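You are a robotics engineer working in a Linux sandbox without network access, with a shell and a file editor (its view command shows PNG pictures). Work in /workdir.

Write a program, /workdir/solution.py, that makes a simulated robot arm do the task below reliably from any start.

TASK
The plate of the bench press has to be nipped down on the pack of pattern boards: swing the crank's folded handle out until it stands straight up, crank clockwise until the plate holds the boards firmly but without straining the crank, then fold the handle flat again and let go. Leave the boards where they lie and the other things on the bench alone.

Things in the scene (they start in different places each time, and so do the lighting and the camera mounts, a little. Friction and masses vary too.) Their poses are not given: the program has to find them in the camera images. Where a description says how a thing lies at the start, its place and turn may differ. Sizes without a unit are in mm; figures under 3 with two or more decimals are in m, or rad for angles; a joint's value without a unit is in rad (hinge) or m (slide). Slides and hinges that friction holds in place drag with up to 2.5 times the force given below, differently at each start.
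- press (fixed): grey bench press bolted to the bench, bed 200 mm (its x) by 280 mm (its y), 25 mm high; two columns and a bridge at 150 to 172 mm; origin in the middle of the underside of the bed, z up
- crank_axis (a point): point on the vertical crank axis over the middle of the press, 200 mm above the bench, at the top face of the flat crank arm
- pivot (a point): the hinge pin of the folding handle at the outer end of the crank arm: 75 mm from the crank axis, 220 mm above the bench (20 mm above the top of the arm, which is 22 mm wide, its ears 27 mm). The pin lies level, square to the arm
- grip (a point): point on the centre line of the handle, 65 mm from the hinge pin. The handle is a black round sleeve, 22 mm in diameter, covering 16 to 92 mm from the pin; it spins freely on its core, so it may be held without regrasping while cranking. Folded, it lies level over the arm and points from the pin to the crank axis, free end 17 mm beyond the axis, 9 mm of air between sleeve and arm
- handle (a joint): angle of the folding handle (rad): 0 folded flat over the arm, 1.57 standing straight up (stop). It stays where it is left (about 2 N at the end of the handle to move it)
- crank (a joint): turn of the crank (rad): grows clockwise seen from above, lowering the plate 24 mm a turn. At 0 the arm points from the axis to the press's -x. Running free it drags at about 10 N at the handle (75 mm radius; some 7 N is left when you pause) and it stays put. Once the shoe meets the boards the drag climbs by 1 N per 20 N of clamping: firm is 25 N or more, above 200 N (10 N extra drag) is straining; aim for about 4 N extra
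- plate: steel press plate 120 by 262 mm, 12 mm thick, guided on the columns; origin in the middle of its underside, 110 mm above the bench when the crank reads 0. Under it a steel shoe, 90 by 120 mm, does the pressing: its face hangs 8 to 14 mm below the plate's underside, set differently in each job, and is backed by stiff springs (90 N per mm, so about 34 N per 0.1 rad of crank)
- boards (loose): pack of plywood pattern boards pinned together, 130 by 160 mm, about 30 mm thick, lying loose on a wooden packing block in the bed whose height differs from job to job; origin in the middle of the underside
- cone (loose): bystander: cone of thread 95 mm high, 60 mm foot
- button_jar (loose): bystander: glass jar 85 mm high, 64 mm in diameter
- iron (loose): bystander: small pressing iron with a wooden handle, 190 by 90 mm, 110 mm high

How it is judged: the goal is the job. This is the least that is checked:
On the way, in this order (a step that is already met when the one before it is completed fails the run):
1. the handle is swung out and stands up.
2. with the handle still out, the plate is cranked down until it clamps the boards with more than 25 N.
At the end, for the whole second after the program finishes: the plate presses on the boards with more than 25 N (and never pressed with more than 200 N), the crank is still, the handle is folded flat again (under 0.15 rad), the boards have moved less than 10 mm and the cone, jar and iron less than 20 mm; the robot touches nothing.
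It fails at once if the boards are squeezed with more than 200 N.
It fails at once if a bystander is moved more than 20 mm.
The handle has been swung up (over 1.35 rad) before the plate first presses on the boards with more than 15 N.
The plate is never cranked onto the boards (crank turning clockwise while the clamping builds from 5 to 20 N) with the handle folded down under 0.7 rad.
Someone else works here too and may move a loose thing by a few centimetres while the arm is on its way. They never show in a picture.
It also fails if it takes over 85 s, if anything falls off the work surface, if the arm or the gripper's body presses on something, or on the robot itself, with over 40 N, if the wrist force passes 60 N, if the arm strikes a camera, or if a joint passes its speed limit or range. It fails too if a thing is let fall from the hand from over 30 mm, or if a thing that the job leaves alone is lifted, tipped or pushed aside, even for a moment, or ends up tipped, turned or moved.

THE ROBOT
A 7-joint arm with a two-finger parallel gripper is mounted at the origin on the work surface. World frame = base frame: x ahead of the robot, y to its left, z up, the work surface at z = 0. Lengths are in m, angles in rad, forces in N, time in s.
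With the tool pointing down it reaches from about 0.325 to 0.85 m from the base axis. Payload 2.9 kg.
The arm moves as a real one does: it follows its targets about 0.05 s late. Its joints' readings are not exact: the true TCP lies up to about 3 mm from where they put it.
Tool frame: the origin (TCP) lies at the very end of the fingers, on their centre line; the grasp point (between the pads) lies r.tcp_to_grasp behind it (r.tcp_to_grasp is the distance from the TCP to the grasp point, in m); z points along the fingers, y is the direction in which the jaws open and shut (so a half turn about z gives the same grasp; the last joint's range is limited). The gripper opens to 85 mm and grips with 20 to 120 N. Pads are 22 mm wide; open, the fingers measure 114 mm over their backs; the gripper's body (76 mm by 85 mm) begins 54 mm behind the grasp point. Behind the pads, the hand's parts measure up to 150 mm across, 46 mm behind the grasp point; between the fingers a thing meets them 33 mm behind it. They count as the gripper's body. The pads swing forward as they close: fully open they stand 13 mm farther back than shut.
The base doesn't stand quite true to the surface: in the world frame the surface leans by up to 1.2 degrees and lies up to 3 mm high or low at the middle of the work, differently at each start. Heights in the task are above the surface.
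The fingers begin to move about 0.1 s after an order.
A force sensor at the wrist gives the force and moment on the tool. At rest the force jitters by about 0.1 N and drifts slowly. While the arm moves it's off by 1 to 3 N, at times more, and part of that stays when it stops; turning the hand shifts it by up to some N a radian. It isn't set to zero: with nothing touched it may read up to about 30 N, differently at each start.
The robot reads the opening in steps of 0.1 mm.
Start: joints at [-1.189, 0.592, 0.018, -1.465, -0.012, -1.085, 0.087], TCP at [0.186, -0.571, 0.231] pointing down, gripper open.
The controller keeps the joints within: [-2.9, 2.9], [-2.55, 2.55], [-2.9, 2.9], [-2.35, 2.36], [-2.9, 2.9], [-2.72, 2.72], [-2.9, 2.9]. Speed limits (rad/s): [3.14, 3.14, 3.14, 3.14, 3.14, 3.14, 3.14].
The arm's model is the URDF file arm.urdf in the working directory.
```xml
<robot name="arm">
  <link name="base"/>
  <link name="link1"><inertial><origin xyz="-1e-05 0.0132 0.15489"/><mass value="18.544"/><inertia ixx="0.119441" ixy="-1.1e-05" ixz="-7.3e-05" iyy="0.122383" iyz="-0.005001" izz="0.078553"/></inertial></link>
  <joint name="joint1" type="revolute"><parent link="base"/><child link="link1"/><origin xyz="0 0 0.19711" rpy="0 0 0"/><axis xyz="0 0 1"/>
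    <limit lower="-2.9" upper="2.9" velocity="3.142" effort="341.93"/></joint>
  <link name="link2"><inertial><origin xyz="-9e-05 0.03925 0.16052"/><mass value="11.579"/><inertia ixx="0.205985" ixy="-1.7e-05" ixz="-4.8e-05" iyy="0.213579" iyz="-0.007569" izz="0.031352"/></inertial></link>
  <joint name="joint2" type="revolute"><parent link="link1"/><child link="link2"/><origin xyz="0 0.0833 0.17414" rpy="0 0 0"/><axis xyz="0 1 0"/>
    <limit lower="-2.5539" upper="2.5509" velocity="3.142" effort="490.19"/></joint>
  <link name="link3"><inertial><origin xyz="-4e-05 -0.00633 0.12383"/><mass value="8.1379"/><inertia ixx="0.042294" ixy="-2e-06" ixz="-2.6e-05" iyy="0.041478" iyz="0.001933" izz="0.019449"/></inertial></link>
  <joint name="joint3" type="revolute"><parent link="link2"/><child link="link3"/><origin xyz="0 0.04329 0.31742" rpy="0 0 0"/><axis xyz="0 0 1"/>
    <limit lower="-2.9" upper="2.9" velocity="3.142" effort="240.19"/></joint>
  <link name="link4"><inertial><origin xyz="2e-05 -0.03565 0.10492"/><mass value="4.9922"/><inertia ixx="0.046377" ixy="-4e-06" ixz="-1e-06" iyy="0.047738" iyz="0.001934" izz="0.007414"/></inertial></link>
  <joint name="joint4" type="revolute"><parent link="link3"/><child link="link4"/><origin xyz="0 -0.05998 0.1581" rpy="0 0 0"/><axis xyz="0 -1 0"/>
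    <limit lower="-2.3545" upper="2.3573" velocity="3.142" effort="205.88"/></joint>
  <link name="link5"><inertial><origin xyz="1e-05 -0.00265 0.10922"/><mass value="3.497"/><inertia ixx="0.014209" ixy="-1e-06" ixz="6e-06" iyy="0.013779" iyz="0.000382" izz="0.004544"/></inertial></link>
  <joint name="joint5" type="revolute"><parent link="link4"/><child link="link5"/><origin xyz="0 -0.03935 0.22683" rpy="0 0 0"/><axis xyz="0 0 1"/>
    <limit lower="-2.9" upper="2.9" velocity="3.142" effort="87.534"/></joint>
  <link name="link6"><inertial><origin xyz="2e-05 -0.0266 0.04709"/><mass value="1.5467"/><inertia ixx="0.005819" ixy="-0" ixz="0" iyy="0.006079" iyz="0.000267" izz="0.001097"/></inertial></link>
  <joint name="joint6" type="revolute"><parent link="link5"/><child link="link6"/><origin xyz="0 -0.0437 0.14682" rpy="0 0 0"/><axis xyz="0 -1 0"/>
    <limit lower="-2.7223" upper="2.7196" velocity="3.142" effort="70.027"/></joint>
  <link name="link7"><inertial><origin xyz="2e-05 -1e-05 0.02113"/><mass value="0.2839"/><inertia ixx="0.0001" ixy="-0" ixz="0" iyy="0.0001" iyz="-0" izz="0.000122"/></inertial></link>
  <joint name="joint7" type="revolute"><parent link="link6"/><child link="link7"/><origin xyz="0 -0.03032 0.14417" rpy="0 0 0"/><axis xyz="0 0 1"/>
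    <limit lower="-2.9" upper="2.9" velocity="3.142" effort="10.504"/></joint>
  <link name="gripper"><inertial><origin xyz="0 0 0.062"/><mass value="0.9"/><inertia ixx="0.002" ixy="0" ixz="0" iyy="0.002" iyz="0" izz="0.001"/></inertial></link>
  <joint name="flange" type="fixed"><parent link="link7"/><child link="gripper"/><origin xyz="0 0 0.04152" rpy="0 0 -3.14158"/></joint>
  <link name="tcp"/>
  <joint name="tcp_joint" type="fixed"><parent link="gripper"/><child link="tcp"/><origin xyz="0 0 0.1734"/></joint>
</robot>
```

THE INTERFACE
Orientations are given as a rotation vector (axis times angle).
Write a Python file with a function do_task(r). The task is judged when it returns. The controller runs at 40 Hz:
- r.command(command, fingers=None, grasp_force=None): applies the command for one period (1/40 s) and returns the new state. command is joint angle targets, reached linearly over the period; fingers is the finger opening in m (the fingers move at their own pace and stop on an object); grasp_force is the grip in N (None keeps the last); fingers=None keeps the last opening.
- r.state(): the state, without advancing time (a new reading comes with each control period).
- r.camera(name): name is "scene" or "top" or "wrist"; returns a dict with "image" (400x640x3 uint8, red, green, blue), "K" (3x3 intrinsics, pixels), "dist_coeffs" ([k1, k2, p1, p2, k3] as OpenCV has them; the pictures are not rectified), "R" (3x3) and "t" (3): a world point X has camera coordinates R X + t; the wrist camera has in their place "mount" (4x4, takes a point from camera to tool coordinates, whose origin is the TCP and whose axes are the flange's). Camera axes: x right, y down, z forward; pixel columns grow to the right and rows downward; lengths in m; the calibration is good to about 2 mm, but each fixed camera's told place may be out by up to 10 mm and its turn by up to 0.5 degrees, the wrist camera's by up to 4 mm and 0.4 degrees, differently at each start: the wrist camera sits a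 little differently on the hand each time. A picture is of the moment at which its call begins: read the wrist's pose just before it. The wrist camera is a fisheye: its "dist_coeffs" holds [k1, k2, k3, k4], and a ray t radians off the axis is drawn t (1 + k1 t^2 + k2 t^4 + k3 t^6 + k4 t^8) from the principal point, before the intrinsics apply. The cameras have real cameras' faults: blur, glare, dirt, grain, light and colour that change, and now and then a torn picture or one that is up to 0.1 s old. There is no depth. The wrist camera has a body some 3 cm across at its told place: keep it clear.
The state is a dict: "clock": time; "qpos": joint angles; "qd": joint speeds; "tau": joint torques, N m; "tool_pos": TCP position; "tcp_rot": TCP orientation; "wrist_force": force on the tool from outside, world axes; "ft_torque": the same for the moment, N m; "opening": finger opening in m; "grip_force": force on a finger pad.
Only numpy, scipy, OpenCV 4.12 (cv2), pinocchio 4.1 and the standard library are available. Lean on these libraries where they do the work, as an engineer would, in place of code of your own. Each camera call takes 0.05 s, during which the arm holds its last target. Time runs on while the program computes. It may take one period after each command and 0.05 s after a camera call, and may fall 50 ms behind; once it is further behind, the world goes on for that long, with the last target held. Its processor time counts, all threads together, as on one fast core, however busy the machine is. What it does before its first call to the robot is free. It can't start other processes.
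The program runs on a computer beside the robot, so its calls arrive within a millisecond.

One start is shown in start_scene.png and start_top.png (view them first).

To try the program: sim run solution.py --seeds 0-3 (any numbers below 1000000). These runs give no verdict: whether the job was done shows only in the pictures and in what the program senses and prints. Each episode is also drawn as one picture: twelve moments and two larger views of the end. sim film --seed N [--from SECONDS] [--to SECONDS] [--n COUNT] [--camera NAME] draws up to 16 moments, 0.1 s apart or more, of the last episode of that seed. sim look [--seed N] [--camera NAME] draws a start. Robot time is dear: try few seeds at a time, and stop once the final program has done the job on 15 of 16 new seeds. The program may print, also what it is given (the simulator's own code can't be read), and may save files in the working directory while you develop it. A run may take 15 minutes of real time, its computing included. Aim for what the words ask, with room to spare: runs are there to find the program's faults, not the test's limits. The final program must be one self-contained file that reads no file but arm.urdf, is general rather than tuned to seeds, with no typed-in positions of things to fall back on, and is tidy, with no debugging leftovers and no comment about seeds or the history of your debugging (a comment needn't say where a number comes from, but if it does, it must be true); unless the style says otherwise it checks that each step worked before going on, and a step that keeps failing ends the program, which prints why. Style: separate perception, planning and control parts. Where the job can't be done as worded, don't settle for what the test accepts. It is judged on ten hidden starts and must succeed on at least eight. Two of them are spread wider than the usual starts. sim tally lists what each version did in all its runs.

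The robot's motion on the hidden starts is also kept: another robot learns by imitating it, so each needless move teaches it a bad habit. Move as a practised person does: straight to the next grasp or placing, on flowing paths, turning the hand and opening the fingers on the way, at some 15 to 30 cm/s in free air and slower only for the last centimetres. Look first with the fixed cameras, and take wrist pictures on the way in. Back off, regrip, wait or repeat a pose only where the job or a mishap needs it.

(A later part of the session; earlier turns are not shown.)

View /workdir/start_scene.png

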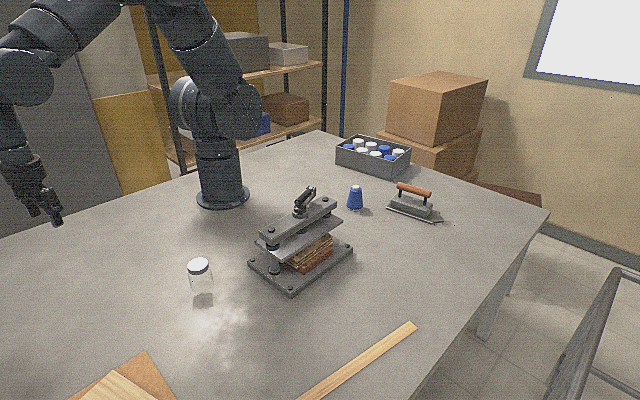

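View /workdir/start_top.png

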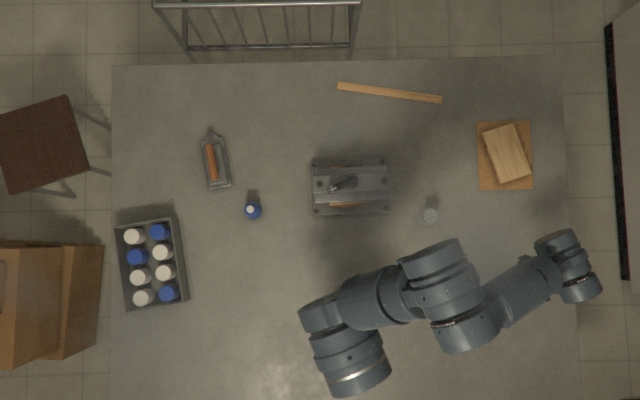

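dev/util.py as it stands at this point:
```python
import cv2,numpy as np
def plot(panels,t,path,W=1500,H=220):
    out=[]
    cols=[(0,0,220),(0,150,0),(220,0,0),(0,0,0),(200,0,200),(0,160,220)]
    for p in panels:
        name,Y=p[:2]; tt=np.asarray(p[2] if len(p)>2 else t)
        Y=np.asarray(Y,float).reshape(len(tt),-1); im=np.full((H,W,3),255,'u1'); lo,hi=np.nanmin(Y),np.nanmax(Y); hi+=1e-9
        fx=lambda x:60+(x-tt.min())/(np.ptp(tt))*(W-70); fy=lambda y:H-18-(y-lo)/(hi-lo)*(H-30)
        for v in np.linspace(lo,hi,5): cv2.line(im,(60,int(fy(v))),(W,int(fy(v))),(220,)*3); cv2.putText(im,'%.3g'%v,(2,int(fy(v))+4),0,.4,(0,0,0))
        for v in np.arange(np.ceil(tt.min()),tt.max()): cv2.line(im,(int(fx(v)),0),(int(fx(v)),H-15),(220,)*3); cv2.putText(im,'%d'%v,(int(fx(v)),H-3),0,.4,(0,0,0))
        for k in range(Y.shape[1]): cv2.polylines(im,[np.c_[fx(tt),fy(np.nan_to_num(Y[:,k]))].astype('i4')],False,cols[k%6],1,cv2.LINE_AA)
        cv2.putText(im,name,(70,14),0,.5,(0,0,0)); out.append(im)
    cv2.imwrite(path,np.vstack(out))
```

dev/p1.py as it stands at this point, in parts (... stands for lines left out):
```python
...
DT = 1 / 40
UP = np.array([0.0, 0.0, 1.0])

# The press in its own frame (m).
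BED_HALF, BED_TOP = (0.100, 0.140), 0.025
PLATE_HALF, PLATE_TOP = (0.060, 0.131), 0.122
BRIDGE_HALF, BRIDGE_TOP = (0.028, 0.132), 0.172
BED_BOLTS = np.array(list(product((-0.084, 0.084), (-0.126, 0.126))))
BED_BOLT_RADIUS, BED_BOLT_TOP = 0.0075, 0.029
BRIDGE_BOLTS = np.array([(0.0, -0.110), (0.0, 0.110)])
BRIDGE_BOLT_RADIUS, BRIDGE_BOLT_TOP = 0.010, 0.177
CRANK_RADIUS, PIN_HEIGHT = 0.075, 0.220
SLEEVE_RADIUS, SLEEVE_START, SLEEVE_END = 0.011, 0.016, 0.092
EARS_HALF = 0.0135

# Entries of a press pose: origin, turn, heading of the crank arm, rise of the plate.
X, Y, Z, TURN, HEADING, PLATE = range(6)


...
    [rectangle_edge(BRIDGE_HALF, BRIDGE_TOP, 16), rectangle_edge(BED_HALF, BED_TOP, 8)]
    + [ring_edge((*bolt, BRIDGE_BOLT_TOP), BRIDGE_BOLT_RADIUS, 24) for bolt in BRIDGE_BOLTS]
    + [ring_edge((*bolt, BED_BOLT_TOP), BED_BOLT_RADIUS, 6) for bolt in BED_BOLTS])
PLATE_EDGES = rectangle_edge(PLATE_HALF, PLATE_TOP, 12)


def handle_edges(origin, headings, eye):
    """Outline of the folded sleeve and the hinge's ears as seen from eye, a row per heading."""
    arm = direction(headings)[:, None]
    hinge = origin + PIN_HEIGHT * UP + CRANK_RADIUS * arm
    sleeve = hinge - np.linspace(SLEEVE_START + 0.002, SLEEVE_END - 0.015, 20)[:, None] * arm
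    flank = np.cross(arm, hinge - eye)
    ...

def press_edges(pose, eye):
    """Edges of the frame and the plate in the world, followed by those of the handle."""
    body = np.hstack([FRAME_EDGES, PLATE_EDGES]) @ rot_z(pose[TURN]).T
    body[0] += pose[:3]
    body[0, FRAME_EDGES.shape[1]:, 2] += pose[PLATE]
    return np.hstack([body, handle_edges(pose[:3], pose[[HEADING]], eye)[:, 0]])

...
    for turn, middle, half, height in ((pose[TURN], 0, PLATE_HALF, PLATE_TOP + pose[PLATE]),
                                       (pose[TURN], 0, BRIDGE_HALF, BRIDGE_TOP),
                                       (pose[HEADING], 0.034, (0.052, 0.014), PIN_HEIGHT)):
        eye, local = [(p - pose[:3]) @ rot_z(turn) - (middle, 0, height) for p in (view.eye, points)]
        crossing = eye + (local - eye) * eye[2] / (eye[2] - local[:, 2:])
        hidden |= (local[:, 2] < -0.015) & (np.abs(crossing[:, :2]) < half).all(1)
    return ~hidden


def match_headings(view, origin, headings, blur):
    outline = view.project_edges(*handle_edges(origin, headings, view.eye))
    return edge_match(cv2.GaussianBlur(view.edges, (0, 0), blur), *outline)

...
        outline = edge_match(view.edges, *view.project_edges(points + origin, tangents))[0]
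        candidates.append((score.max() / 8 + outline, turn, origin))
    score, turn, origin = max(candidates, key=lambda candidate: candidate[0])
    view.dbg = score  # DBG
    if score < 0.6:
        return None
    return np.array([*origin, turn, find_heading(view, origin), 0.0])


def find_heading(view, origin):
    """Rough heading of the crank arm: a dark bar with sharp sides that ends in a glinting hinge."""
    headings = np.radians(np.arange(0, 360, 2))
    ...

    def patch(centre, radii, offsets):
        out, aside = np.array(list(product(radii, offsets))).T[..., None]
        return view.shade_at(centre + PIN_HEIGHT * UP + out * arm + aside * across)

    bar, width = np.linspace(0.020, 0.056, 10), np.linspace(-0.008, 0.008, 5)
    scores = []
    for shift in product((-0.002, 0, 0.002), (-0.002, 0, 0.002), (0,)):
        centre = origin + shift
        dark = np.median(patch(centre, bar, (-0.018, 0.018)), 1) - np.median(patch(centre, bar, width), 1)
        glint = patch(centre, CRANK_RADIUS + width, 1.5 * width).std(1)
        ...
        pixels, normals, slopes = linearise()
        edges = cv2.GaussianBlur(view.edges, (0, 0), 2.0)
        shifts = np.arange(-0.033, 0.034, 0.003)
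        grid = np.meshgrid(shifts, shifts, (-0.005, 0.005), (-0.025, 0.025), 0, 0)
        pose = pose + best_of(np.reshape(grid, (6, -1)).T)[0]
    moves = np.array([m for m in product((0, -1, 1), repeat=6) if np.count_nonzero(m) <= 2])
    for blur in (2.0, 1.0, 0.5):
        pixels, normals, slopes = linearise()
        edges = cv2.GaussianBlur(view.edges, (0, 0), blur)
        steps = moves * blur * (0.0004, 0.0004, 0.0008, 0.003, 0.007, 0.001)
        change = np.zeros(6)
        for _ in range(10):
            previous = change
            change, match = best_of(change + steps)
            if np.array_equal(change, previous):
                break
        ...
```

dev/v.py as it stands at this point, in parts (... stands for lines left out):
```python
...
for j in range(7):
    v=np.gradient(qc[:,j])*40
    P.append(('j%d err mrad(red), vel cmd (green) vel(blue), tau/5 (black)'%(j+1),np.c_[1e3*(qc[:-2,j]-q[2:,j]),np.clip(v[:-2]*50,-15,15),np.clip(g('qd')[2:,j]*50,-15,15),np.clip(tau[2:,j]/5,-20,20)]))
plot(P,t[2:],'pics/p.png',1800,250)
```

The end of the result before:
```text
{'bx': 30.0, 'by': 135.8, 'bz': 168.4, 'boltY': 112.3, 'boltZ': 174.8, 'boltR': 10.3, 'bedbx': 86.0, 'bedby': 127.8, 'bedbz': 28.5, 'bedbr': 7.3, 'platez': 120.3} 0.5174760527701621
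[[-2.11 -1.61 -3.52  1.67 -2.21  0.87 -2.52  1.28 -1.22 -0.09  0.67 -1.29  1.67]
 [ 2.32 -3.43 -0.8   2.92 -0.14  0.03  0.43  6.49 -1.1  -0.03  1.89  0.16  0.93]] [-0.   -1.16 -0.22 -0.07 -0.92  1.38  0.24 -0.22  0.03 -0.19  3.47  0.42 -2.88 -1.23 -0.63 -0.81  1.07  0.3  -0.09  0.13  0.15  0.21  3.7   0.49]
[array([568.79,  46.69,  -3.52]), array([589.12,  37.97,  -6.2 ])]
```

```bash
cd /workdir; python3 - <<'E'
s=open('dev/p1.py').read()
def rep(a,b):
    global s
    assert a in s,a
    s=s.replace(a,b)
rep("(0.060, 0.131), 0.122","(0.060, 0.131), 0.121")
rep("(0.028, 0.132), 0.172","(0.029, 0.135), 0.170")
rep("(-0.084, 0.084), (-0.126, 0.126)","(-0.086, 0.086), (-0.128, 0.128)")
rep("[(0.0, -0.110), (0.0, 0.110)]","[(0.0, -0.112), (0.0, 0.112)]")
rep("0.010, 0.177","0.0106, 0.1755")
rep("# The press in its own frame (m).","# The press in its own frame, as its edges show in pictures (m).")
rep("""origin, turn, heading of the crank arm, rise of the plate.
X, Y, Z, TURN, HEADING, PLATE = range(6)""","""the point on the crank axis level with the hinge pin, the frame's turn,
# the heading of the crank arm, the rise of the plate, and the lean of the bench.
X, Y, Z, TURN, HEADING, PLATE, LEAN_X, LEAN_Y = range(8)""")
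rep("def handle_edges(origin,","def handle_edges(axis,")
rep("hinge = origin + PIN_HEIGHT * UP + CRANK","hinge = axis + CRANK")
rep("""    body = np.hstack([FRAME_EDGES, PLATE_EDGES]) @ rot_z(pose[TURN]).T
    body[0] += pose[:3]
""","""    attitude = pin.exp3(np.array([pose[LEAN_X], pose[LEAN_Y], 0])) @ rot_z(pose[TURN])
    body = np.hstack([FRAME_EDGES, PLATE_EDGES]) @ attitude.T
    body[0] += pose[:3] - PIN_HEIGHT * attitude[:, 2]
""")
rep("(middle, 0, height) for p in (view.eye, points)]","(middle, 0, height - PIN_HEIGHT)\n                      for p in (view.eye, points)]")
rep("def match_headings(view, origin,","def match_headings(view, axis,")
rep("handle_edges(origin, headings, view.eye)","handle_edges(axis, headings, view.eye)")
rep("    view.dbg = score  # DBG\n    if score < 0.6:","    if score < 0.75:")
rep("    return np.array([*origin, turn, find_heading(view, origin), 0.0])","    axis = origin + PIN_HEIGHT * UP\n    return np.array([*axis, turn, find_heading(view, axis), 0, 0, 0])")
rep("def find_heading(view, origin)","def find_heading(view, axis)")
rep("centre + PIN_HEIGHT * UP + out","centre + out")
rep("centre = origin + shift","centre = axis + shift")
rep("np.eye(6)","np.eye(8)")
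rep("(-0.025, 0.025), 0, 0)","(-0.025, 0.025), 0, 0, 0, 0)")
rep("(6, -1)","(8, -1)")
rep("    moves = np.array([m for m in product((0, -1, 1), repeat=6) if np.count_nonzero(m) <= 2])\n","")
rep("PLATE_EDGES = rectangle_edge(PLATE_HALF, PLATE_TOP, 12)\n","""PLATE_EDGES = rectangle_edge(PLATE_HALF, PLATE_TOP, 12)
# Small changes of a pose, in at most two entries at a time; the first is no change.
POSE_STEPS = (np.array([m for m in product((0, -1, 1), repeat=8) if np.count_nonzero(m) <= 2])
              * (0.0004, 0.0004, 0.0008, 0.003, 0.007, 0.001, 0.003, 0.003))
""")
rep("        steps = moves * blur * (0.0004, 0.0004, 0.0008, 0.003, 0.007, 0.001)\n","")
rep("change + steps","change + blur * POSE_STEPS")
rep("np.zeros(6)","np.zeros(8)")
open('dev/p1b.py','w').write(s)
E
cat > dev/p2.py <<'E'


class PressTracker:
    """Refines the press's pose from wrist pictures, outvoting a stale or torn one."""

    MOST_PICTURES = 10

    def __init__(self, pose):
        self.pose, self.fits, self.pictures, self.sure = pose, [], 0, False

    def add(self, view):
        self.pictures += 1
        pose, frame_match, handle_match = fit_press(view, self.pose, True)
        print('fit', np.round(pose, 4), round(frame_match, 2), round(handle_match, 2))  # DBG
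        if frame_match > 0.3 and handle_match > 0.25:
            self.fits.append(pose)
            recent = np.array(self.fits[-3:])
            self.pose = np.median(recent, 0)
            agree = np.abs(recent - self.pose)[:, [X, Y, Z, HEADING]] < (0.002, 0.002, 0.003, 0.04)
            self.sure = len(recent) == 3 and agree.all(1).sum() >= 2
        if not self.sure and self.pictures >= self.MOST_PICTURES:
            raise StepFailed("the wrist camera cannot make out the press and its handle")


class DragGauge:
    """Tells from the drag on the crank how hard the plate presses."""

    def __init__(self):
        self.turns, self.drags = [], []

    def extra(self, turned, drag):
        """Take in a reading; return the present drag over that of the free-running crank."""
        self.turns.append(turned)
        self.drags.append(drag)
        turns, drags = np.array(self.turns), np.array(self.drags)
        free = (turns > max(0.2, turned - 2.0)) & (turns < turned - 0.25)
        if free.sum() < 5:
            return 0.0
        return np.median(drags[-3:]) - np.median(drags[free])


def load_offset(wrenches):
    """Where the forces acted on the hand, across the tool's axis, from wrenches in tool axes."""
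    fx, fy, _, _, _, mz = np.transpose(wrenches)
    x, y, _ = np.linalg.lstsq(np.c_[fy, -fx, np.ones_like(fx)], mz, rcond=None)[0]
    return np.array([x, y, 0.0])


# ---------------------------------------------------------------------------------------------
# Planning
# ---------------------------------------------------------------------------------------------

PINCH_RADIUS = 0.087    # from the hinge pin to the middle of the pads
PINCH_DEPTH = 0.014     # from the fingertips to the pinched point
WRIST_RANGE = 2.75


def hand_down(yaw):
    return rot_z(yaw) @ np.diag([1.0, -1.0, -1.0])


def smoothstep(share):
    share = np.clip(share, 0, 1)
    return share ** 2 * (3 - 2 * share)


class Kinematics:
    def __init__(self):
        self.model = pin.buildModelFromUrdf("arm.urdf")
        self.data = self.model.createData()
        self.tcp = self.model.getFrameId("tcp")

    def solve(self, q, position, yaw):
        """Joint angles near q for a hand that points down; the third joint is left as it is."""
        q, used = q.copy(), [0, 1, 3, 4, 5, 6]
        for _ in range(10):
            jacobian = pin.computeFrameJacobian(self.model, self.data, q, self.tcp,
                                                pin.LOCAL_WORLD_ALIGNED)
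            tool = pin.updateFramePlacement(self.model, self.data, self.tcp)
            error = np.r_[position - tool.translation, pin.log3(hand_down(yaw) @ tool.rotation.T)]
            if np.abs(error).max() < 1e-7:
                return q
            q[used] += np.linalg.solve(jacobian[:, used], error)
        raise StepFailed("the crank is out of the arm's reach")


class Progress:
    """Advances along a path with bounded acceleration."""

    def __init__(self, acceleration):
        self.acceleration, self.done, self.speed = acceleration, 0.0, 0.0

    def advance(self, top_speed, end):
        """One period on, braking so as to stop at end. Returns False once there."""
        change, left = self.acceleration * DT, max(end - self.done, 0)
        braking = np.sqrt(2 * self.acceleration * left + change ** 2 / 4) - change / 2
        self.speed = min(np.clip(top_speed, self.speed - change, self.speed + change), braking, left / DT)
        self.done += self.speed * DT
        return left > 1e-6


class ApproachPath:
    """An arch from start that comes straight down on goal, by distance travelled."""

    def __init__(self, start, goal):
        knots = [start, (start + goal) / 2 + 0.12 * UP, goal + 0.17 * UP, goal + 0.15 * UP, goal]
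        self.curve = BPoly(np.array(knots)[:, None], [0, 1])
        self.shares = np.linspace(0, 1, 1000)
        pieces = np.linalg.norm(np.diff(self.curve(self.shares), axis=0), axis=1)
        self.distances = np.r_[0, np.cumsum(pieces)]
        self.length = self.distances[-1]

    def at(self, distance):
        return self.curve(np.interp(distance, self.distances, self.shares))


def handle_direction(heading, angle):
    """From the hinge pin along the handle, when that is raised by angle."""
    return np.sin(angle) * UP - np.cos(angle) * direction(heading)


def pinch_place(pose):
    """Where the TCP goes to pinch the folded handle."""
    return pose[:3] + (CRANK_RADIUS - PINCH_RADIUS) * direction(pose[HEADING]) - PINCH_DEPTH * UP


def yaw_along(heading, present, bearing):
    """The hand's yaw nearest the present one that puts the jaws along the hinge pin.

    bearing is the yaw at which the wrist joint is in the middle of its range.
    """
    options = bearing + wrap(heading - bearing + np.array([0, np.pi]))
    options = options[np.abs(options - bearing) < WRIST_RANGE]
    return options[np.abs(options - present).argmin()]


# ---------------------------------------------------------------------------------------------
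# Control
# ---------------------------------------------------------------------------------------------

PIVOT_GRIP, CRANK_GRIP = 25.0, 80.0
CLEAR_OPENING = 0.045
YIELD = 0.0006          # m/s per N: how fast the hand gives way to a side load
FORCE_LIMIT = 48.0


class Arm:
    """Leads the downward hand along a path, feeding the joints' friction forward.

    Left to its own PID servo, a joint sticks whenever it reverses and the hand strays by several
    millimetres. Each target is therefore offset so that the servo supplies the friction torque.
    """

    KP = np.array([4500, 6000, 3200, 2800, 1200, 1000, 400])
    KD = np.array([370, 500, 120, 120, 26, 25, 5])
    KI = 4 * KP
    INTEGRATES_BELOW = 0.3      # rad/s, of the fastest joint
    DRY = np.array([23, 43, 16, 16, 6.9, 6.9, 0.8])
    VISCOUS = np.array([22, 35, 13, 13, 3, 3, 0.3])

    def __init__(self, robot):
        self.robot, self.kinematics = robot, Kinematics()
        self.state = robot.state()
        self.q = self.state["qpos"].copy()
        self.position = self.state["tool_pos"].copy()
        tool = pin.exp3(self.state["tcp_rot"])
        self.yaw = np.arctan2(tool[1, 0], tool[0, 0])
        self.lead = np.zeros(7)
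        self.targets = deque([self.q] * 4, maxlen=4)
        self.integrals = deque([self.servo_integral()] * 3, maxlen=3)
        self.readings = deque([self.reading()], maxlen=6)
        self.tare()

    def reading(self):
        return np.r_[self.state["wrist_force"], self.state["ft_torque"]]

    def tare(self):
        self.zero = np.mean(self.readings, 0)

    @property
    def force(self):
        return (self.reading() - self.zero)[:3]

    @property
    def steady_force(self):
        return (np.mean(list(self.readings)[-3:], 0) - self.zero)[:3]

    @property
    def tool_wrench(self):
        return ((self.reading() - self.zero).reshape(2, 3) @ pin.exp3(self.state["tcp_rot"])).ravel()

    @property
    def holds_sleeve(self):
        return abs(self.state["opening"] - 2 * SLEEVE_RADIUS) < 0.005

    def servo_integral(self):
        """The part of the joint torques that the servo's integrators supply."""
        earlier, later = self.targets[-3], self.targets[-2]
        gravity = pin.computeGeneralizedGravity(self.kinematics.model, self.kinematics.data,
                                                self.state["qpos"])
        return (self.state["tau"] - gravity
                - self.KP * (0.8 * earlier + 0.2 * later - self.state["qpos"])
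                - self.KD * ((later - earlier) / DT - self.state["qd"]))

    def step(self, position=None, yaw=None, fingers=None, grip=None):
        """One control period; what is not given stays as it was."""
        self.position = self.position if position is None else position
        self.yaw = self.yaw if yaw is None else yaw
        q = self.q.copy()
        q[2] -= np.clip(q[2], -0.02 * DT, 0.02 * DT)
        q = self.kinematics.solve(q, self.position, self.yaw)
        speed, self.q = (q - self.q) / DT, q
        friction = self.DRY * np.tanh(speed / 0.005) + self.VISCOUS * speed
        integral = self.integrals[-1] + 0.1 * (self.servo_integral() - self.integrals[0])
        self.lead = (friction - integral + self.KD / DT * self.lead) / (self.KP + self.KD / DT)
        target = q + self.lead
        if np.abs(target - self.targets[-1]).max() < self.INTEGRATES_BELOW * DT:
            integral = integral + self.KI * self.lead * DT
        self.integrals.append(integral)
        self.targets.append(target)
        self.state = self.robot.command(target, fingers, grip)
        self.readings.append(self.reading())
        if np.linalg.norm(self.force) > FORCE_LIMIT:
            raise StepFailed("the hand met too great a force")

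    def give_way(self, axis, wanted=0.0):
        """The shift along axis, for one period, that brings the force on the hand towards wanted."""
        return YIELD * DT * (self.force @ axis - wanted)

    def wrist_view(self):
        state = self.robot.state()
        return View(self.robot.camera("wrist"), state)


def locate(robot):
    for _ in range(5):
        pose = find_press(View(robot.camera("top")))
        if pose is not None:
            return pose
    raise StepFailed("the top camera does not show the press")


def approach(arm, pose):
    """Bring the fingers round the folded handle, refining its pose on the way down."""
    tracker, first_goal = PressTracker(pose), pinch_place(pose)
    path, travel = ApproachPath(arm.position, first_goal), Progress(0.45)
    bearing = np.arctan2(pose[Y], pose[X])
    start_yaw, first_yaw = arm.yaw, yaw_along(pose[HEADING], bearing, bearing)
    correction, rate = np.zeros(4), np.zeros(4)
    next_picture, stop_short = 0.125, 0.05
    while True:
        left = path.length - travel.done
        if not tracker.sure and left < next_picture:
            tracker.add(arm.wrist_view())
            next_picture = max(left - 0.022, stop_short + 0.001)
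        wanted = np.r_[pinch_place(tracker.pose) - first_goal,
                       yaw_along(tracker.pose[HEADING], first_yaw, bearing) - first_yaw]
        error = wanted - correction
        rate = np.clip(rate + (64 * error - 15 * rate) * DT, -1.5, 1.5)
        correction += rate * DT
        if tracker.sure and (np.abs(error) < (0.005, 0.005, 0.005, 0.15)).all():
            stop_short = 0.0
        moving = travel.advance(np.interp(left, (0.01, 0.04, 0.125, 0.25), (0.05, 0.1, 0.1, 0.29)),
                                path.length - stop_short)
        turned = smoothstep(travel.done / (path.length - 0.1))
        arm.step(path.at(travel.done) + correction[:3],
                 start_yaw + turned * (first_yaw - start_yaw) + correction[3],
                 CLEAR_OPENING if tracker.sure else None, PIVOT_GRIP)
        if left > 0.04:
            arm.tare()
        elif np.linalg.norm(arm.steady_force) > 12:
            raise StepFailed("the fingers met something on the way to the handle")
        elif not moving:
            return tracker.pose


def pinch(arm, heading):
    """Close on the sleeve, letting the hand centre itself on it."""
    across = direction(heading + np.pi / 2)
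    for _ in range(round(2.0 / DT)):
        if arm.state["opening"] > CLEAR_OPENING - 0.005:
            arm.tare()
        arm.step(arm.position + arm.give_way(across) * across, fingers=0.0, grip=PIVOT_GRIP)
        if (arm.holds_sleeve and arm.state["grip_force"] > 0.6 * PIVOT_GRIP
                and abs(arm.steady_force @ across) < 5):
            return
    raise StepFailed("the fingers did not close on the handle")


def swing(arm, heading, start, end):
    """Swing the pinched handle about its pin from start until it meets its stop, near end."""
    across, sense = direction(heading + np.pi / 2), np.sign(end - start)
    centre = arm.position - PINCH_RADIUS * handle_direction(heading, start)
    arc, progress, resistances = abs(end - start), Progress(3.5), []
    while progress.advance(np.interp(arc - progress.done, (0.08, 0.4), (0.25, 1.3)), arc + 0.15):
        angle = start + sense * progress.done
        along = handle_direction(heading, angle)
        centre = centre + arm.give_way(across) * across + arm.give_way(along) * along
        arm.step(centre + PINCH_RADIUS * along, grip=PIVOT_GRIP)
        if not arm.holds_sleeve:
            raise StepFailed("the handle slipped from the fingers as it swung")
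        resistance = -sense * arm.steady_force @ handle_direction(heading, angle + np.pi / 2)
        if arc - progress.done > 0.2:
            resistances.append(resistance)
        elif resistance > np.median(resistances) + 6:
            print('stop at', angle, np.median(resistances))  # DBG
            return
    raise StepFailed("the handle did not reach its stop")


def crank_down(arm, heading):
    """Crank clockwise until the plate is firm on the boards.

    Returns the crank arm's heading then, and where the sleeve sits in the hand.
    """
    centre = arm.position - CRANK_RADIUS * direction(heading)
    progress, gauge, wrenches = Progress(7.0), DragGauge(), []
    end, firm = 8 * np.pi, False
    while progress.advance(1.2, end):
        out, ahead = direction(heading - progress.done + np.array([0, -np.pi / 2]))
        felt = arm.state["tool_pos"] - centre
        felt_heading = np.arctan2(felt[1], felt[0])
        felt_out, felt_ahead = direction(felt_heading + np.array([0, -np.pi / 2]))
        # A light outward push keeps the handle on its stop; the radial load corrects the centre.
        centre = (centre + arm.give_way(felt_out, -3.0) * (out + 0.5 * ahead)
                  + arm.give_way(UP) * UP)
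        wrenches.append(arm.tool_wrench)
        if not firm and gauge.extra(progress.done, -arm.force @ felt_ahead) > 3.0:
            firm, end = True, progress.done + 0.04
            print('firm at', progress.done)  # DBG
        arm.step(centre + CRANK_RADIUS * out, grip=CRANK_GRIP)
        if not arm.holds_sleeve:
            raise StepFailed("the handle slipped from the fingers while cranking")
    if not firm:
        raise StepFailed("the plate never met the boards")
    print('centre', centre, 'offset', load_offset(wrenches))  # DBG
    return heading - progress.done, load_offset(wrenches)


def square_up(arm, heading, sleeve_offset):
    """Turn the hand with the free-spinning sleeve until the jaws lie along the hinge pin."""
    start = arm.yaw
    turn = yaw_along(heading, start, arm.yaw + arm.q[6]) - start
    sleeve, progress = arm.position + hand_down(start) @ sleeve_offset, Progress(5.0)
    while progress.advance(1.6, abs(turn)):
        yaw = start + np.sign(turn) * progress.done
        sleeve = sleeve + arm.give_way(np.eye(3))
        arm.step(sleeve - hand_down(yaw) @ sleeve_offset, yaw, grip=PIVOT_GRIP)


def let_go(arm):
    """Open the fingers and rise clear of the handle."""
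    for _ in range(round(1.0 / DT)):
        arm.step(arm.position + arm.give_way(np.eye(3)), fingers=CLEAR_OPENING)
        if arm.state["opening"] > 2 * SLEEVE_RADIUS + 0.008:
            break
    start, progress = arm.position, Progress(0.6)
    while progress.advance(0.2, 0.07):
        arm.step(start + progress.done * UP)


def do_task(r):
    cv2.setNumThreads(1)
    try:
        pose = locate(r)
        print('top', pose)  # DBG
        arm = Arm(r)
        heading = approach(arm, pose)[HEADING]
        pinch(arm, heading)
        swing(arm, heading, 0, np.pi / 2)
        heading, sleeve_offset = crank_down(arm, heading)
        square_up(arm, heading, sleeve_offset)
        swing(arm, heading, np.pi / 2, 0)
        let_go(arm)
    except StepFailed as failure:
        print(f"Stopped: {failure}.")
E
cat dev/p1b.py dev/p2.py > solution.py
cat > dev/wrap.py <<'E'

_do=do_task
def do_task(r):
    import sys,pickle,time
    np.set_printoptions(precision=4,suppress=True,linewidth=160)
    L=[];V=[]
    class P:
        tcp_to_grasp=r.tcp_to_grasp
        def state(s): return r.state()
        def camera(s,n):
            st=r.state(); c=r.camera(n); V.append((n,st,c)); return c
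        def command(s,q,f=None,g=None):
            st=r.command(q,f,g); a=sys._getframe(1).f_locals.get('self'); fr=sys._getframe(2); d=dict(st); lo=fr.f_locals
            if a is None: return st
            d.update(qc=q,ref=a.position,yaw=a.yaw,zero=a.zero,tag=fr.f_code.co_name,qr=a.q,heading=lo.get('heading'),centre=lo.get('centre'),angle=lo.get('angle'),done=getattr(lo.get('progress'),'done',0)); L.append(d); return st
    try: _do(P())
    finally:
        n='/workdir/data/r_%d.pkl'%(time.time_ns()//10**6%10**9); print(n)
        pickle.dump(dict(L=L,V=V),open(n,'wb'))
E
cat > dev/run.sh <<'E'
cd /workdir; cat solution.py dev/wrap.py > dev/logged.py; sim run dev/logged.py --seeds $1
E
cat > dev/pl.py <<'E'
import pickle,sys,glob,os,numpy as np
from util import plot
f=sys.argv[1] if len(sys.argv)>1 else max(glob.glob('data/r_*'),key=os.path.getmtime)
L=pickle.load(open(f,'rb'))['L'];g=lambda k:np.array([s[k] for s in L]);t=g('clock')
F=g('wrist_force')-g('zero')[:,:3];M=g('ft_torque')-g('zero')[:,3:];Fl=F.copy()
D=lambda a:np.array([np.cos(a),np.sin(a),0]);U=np.array([0,0,1.])
for i,s in enumerate(L):
    if i==0 or s['tag']!=L[i-1]['tag']: print(s['tag'],round(s['clock'],2),s['tool_pos'].round(4))
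    if s['tag']=='swing':
        a,h=s['angle'],s['heading']; Fl[i]=np.array([np.cos(a)*U+np.sin(a)*D(h),np.sin(a)*U-np.cos(a)*D(h),D(h+np.pi/2)])@F[i]
    if s['tag']=='crank_down':
        p=s['tool_pos']-s['centre'];h=np.arctan2(p[1],p[0]); Fl[i]=np.array([D(h+np.pi/2),D(h),U])@F[i]
plot([('F: motion(red) radial(green) third(blue)',Fl),('M',M),('track err mm',1e3*(g('tool_pos')[2:]-g('ref')[:-2]),t[2:]),('opening',np.clip(g('opening')*1e3,15,30)),('grip',g('grip_force')),('speed',np.linalg.norm(np.gradient(g('tool_pos'),t,axis=0),axis=1))],t,'pics/p.png',1800,260)
E
sh dev/run.sh 3; python3 dev/pl.py
```

View /workdir/pics/p.png

```text
seed 3: ran (16.52 s, 0.07 s of it while the program computed)
  peaks (forces smoothed over 0.04 s; joint_speed as a share of its limit): {'wrist_N': 30.99, 'joint_speed': 0.51}
  printed:
    top [0.575  0.036  0.22   0.0349 3.002  0.     0.     0.    ]
    fit [ 0.5698  0.05    0.2122  0.0249  2.932   0.001   0.0165 -0.0195] 0.65 0.7
    fit [ 0.568   0.0464  0.2144  0.0229  2.911   0.002   0.018  -0.018 ] 0.68 0.66
    fit [ 0.5681  0.0472  0.2115  0.0184  2.9215  0.001   0.0173 -0.0188] 0.72 0.68
    stop at 1.5591392885002187 6.719674590522073
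    firm at 4.951874999999996
    centre [0.5735 0.0419 0.2795] offset [-0.0029  0.0009  0.    ]
    stop at -0.03209296170532272 13.657313135904586
    /workdir/data/r_217530514.pkl
seed 3 drawn, picture: /workdir/pics/film_5_3.png
1 run
approach 0.15 [ 0.1861 -0.567   0.2289]
pinch 4.85 [0.5793 0.0442 0.197 ]
swing 5.12 [0.5801 0.0436 0.1984]
crank_down 6.95 [0.4964 0.0612 0.2817]
square_up 11.25 [ 0.5401 -0.0233  0.2823]
swing 12.38 [ 0.5405 -0.0202  0.282 ]
let_go 14.38 [0.5777 0.0585 0.1983]
```

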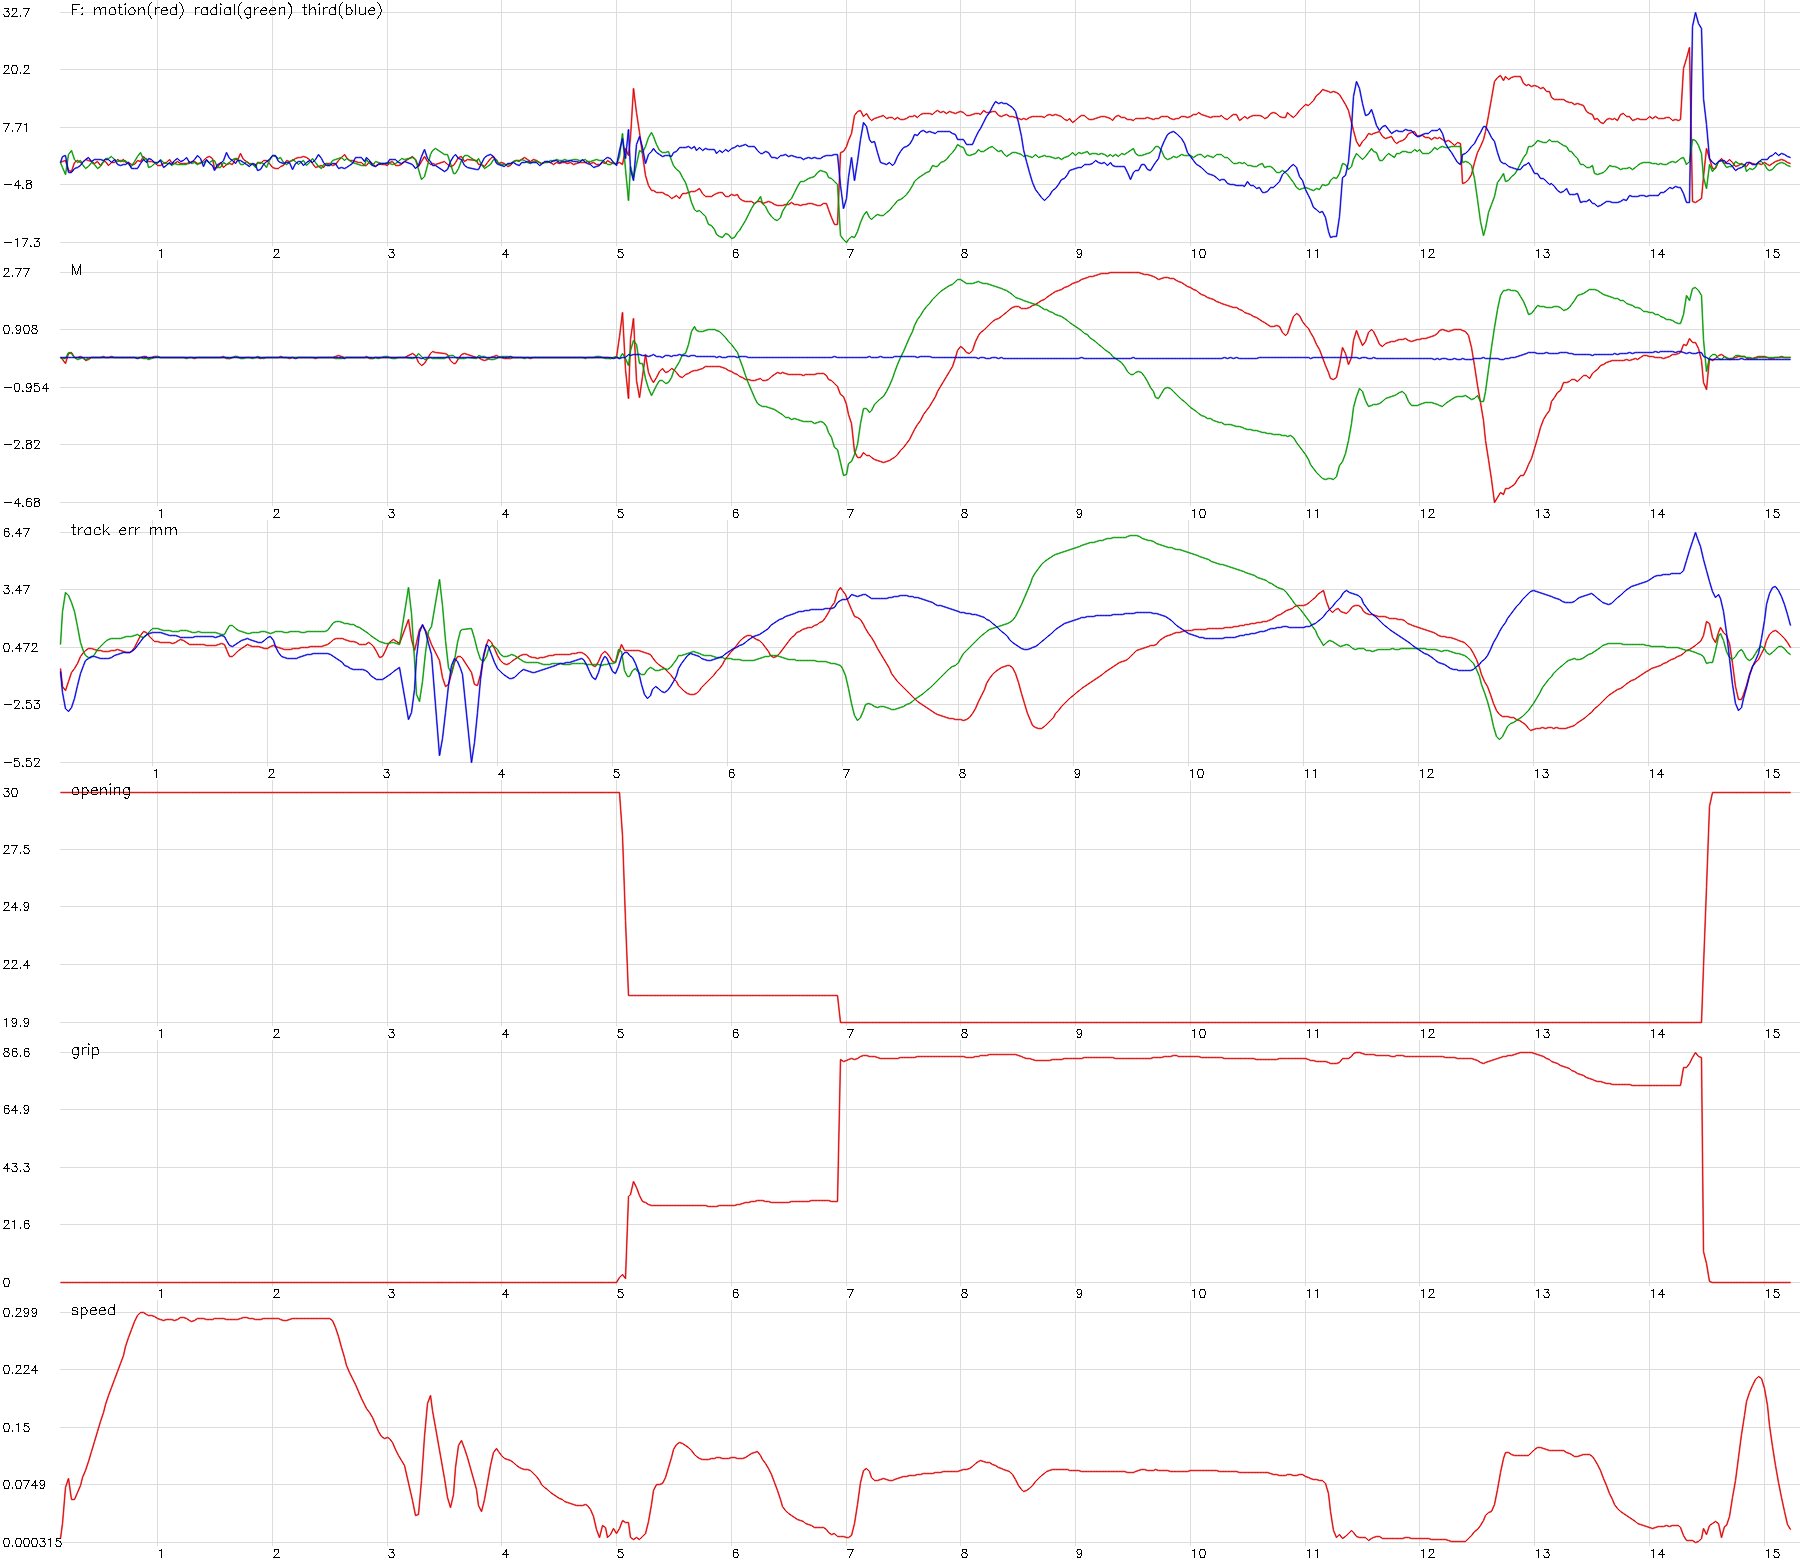

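View /workdir/pics/film_5_3.png

```bash
cd /workdir; sim film --seed 3 --from 4.8 --to 15.3 --n 16 --camera wrist
```

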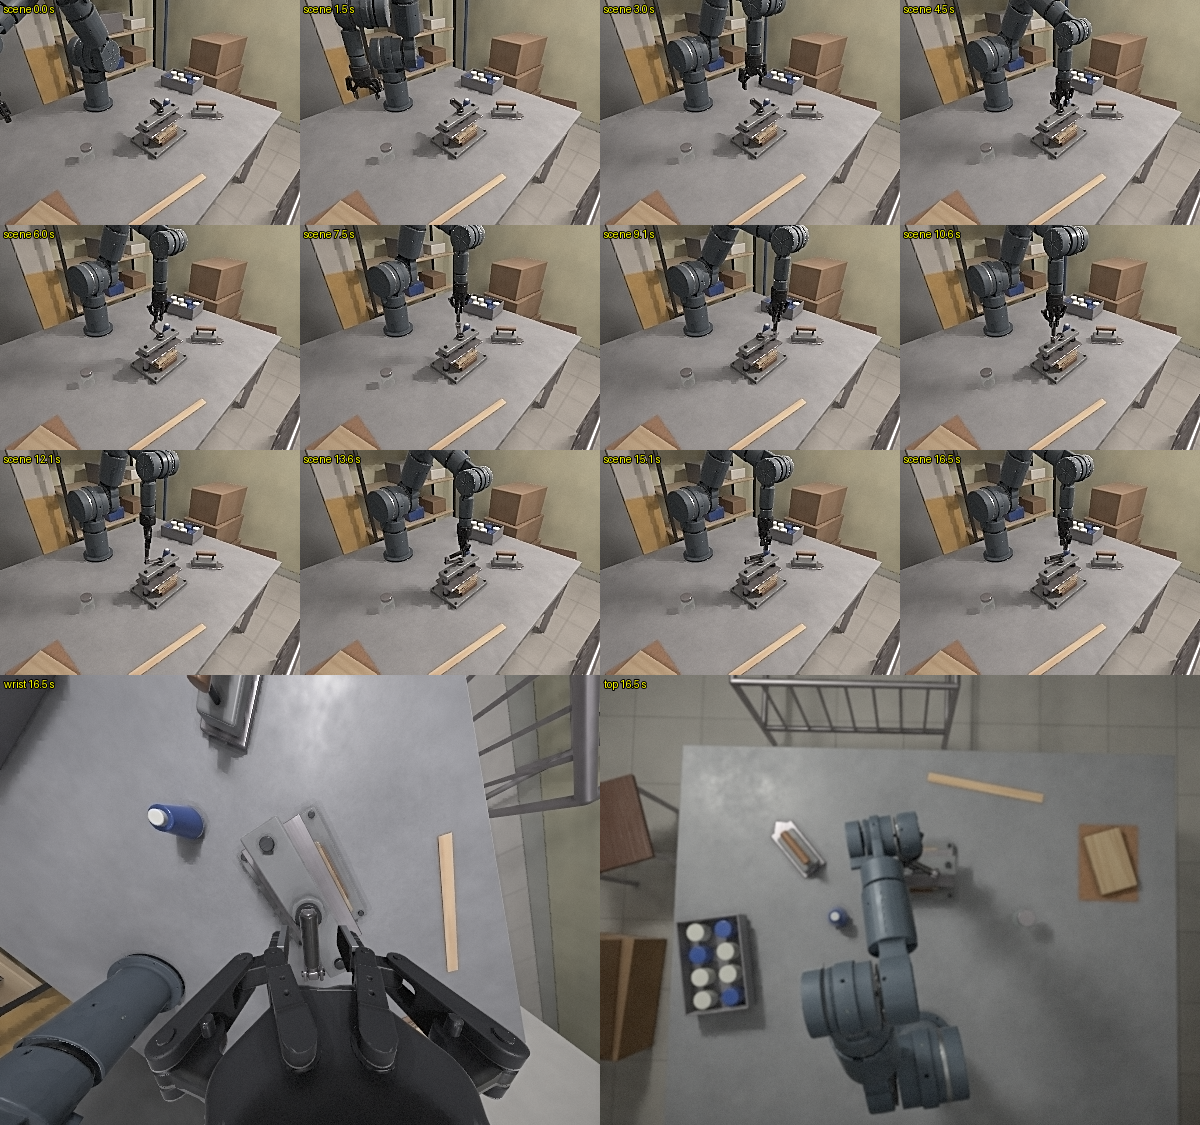

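```text
picture: /workdir/pics/part_0_3.png
```

View /workdir/pics/part_0_3.png

```bash
cd /workdir; cat > dev/pj.py <<'E'
import pickle,sys,glob,os,numpy as np,pinocchio as pin
from util import plot
f=sys.argv[1] if len(sys.argv)>1 else max(glob.glob('data/r_*'),key=os.path.getmtime)
L=pickle.load(open(f,'rb'))['L'];g=lambda k:np.array([s[k] for s in L]);t=g('clock')
e=1e3*(g('qpos')[2:]-g('qr')[:-2])
C=[s for s in L if s['tag']=='crank_down'];c=np.array([s['centre'] for s in C]);tc=[s['clock'] for s in C]
p=np.array([s['tool_pos'] for s in C]);x=np.linalg.lstsq(np.c_[2*p[:,:2],np.ones(len(p))],(p[:,:2]**2).sum(1),rcond=None)[0];print(x[:2],np.sqrt(x[2]+x[:2]@x[:2]))
plot([('q err 1,2,4,6',e[:,[0,1,3,5]],t[2:]),('3,5',e[:,[2,4]],t[2:]),('centre',1e3*(c-c[0]),tc),('radius-75, z',1e3*np.c_[np.linalg.norm(p[:,:2]-x[:2],axis=1)-.075,p[:,2]-p[0,2]],tc)],t,'pics/v.png',1800,260)
E
python3 dev/pj.py
```

View /workdir/pics/v.png

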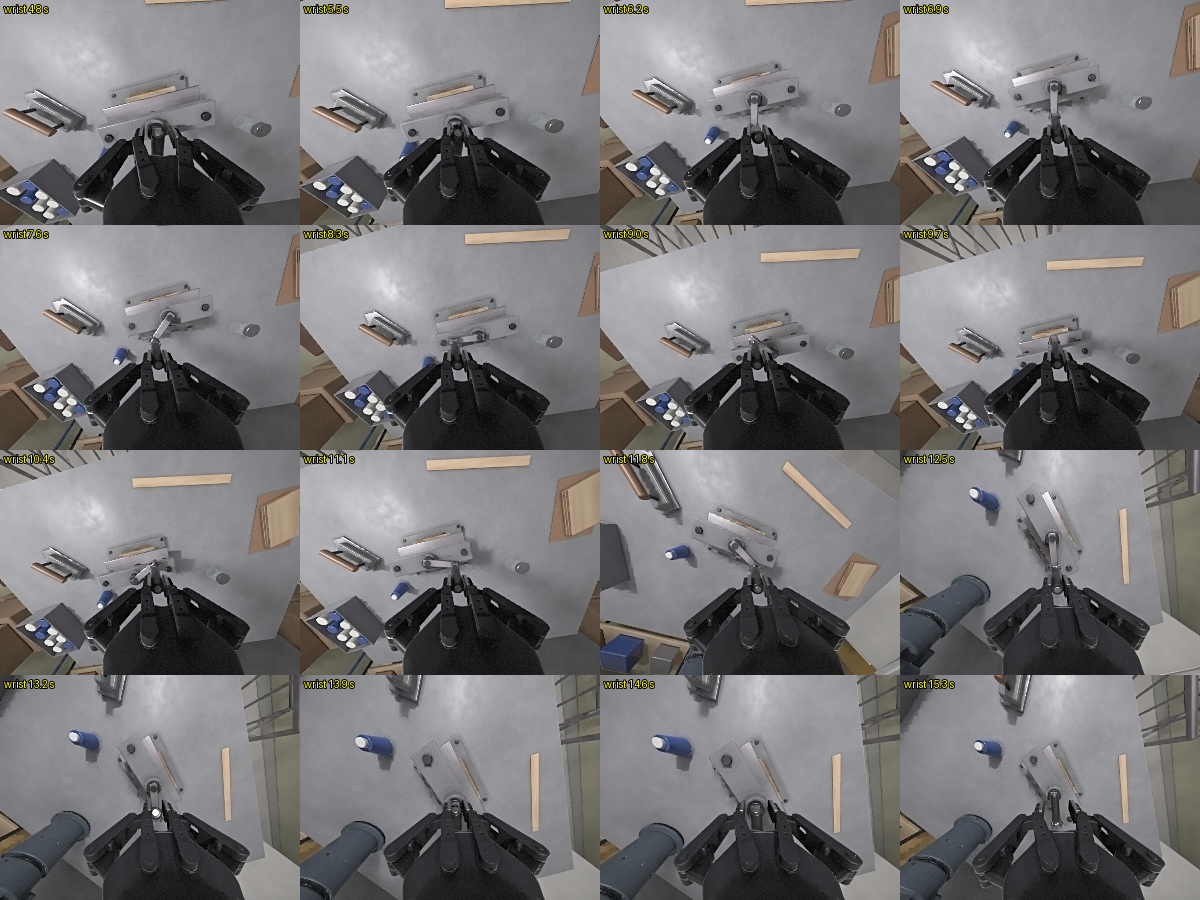

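```text
[0.57126857 0.04495989] 0.0753487469457509
```

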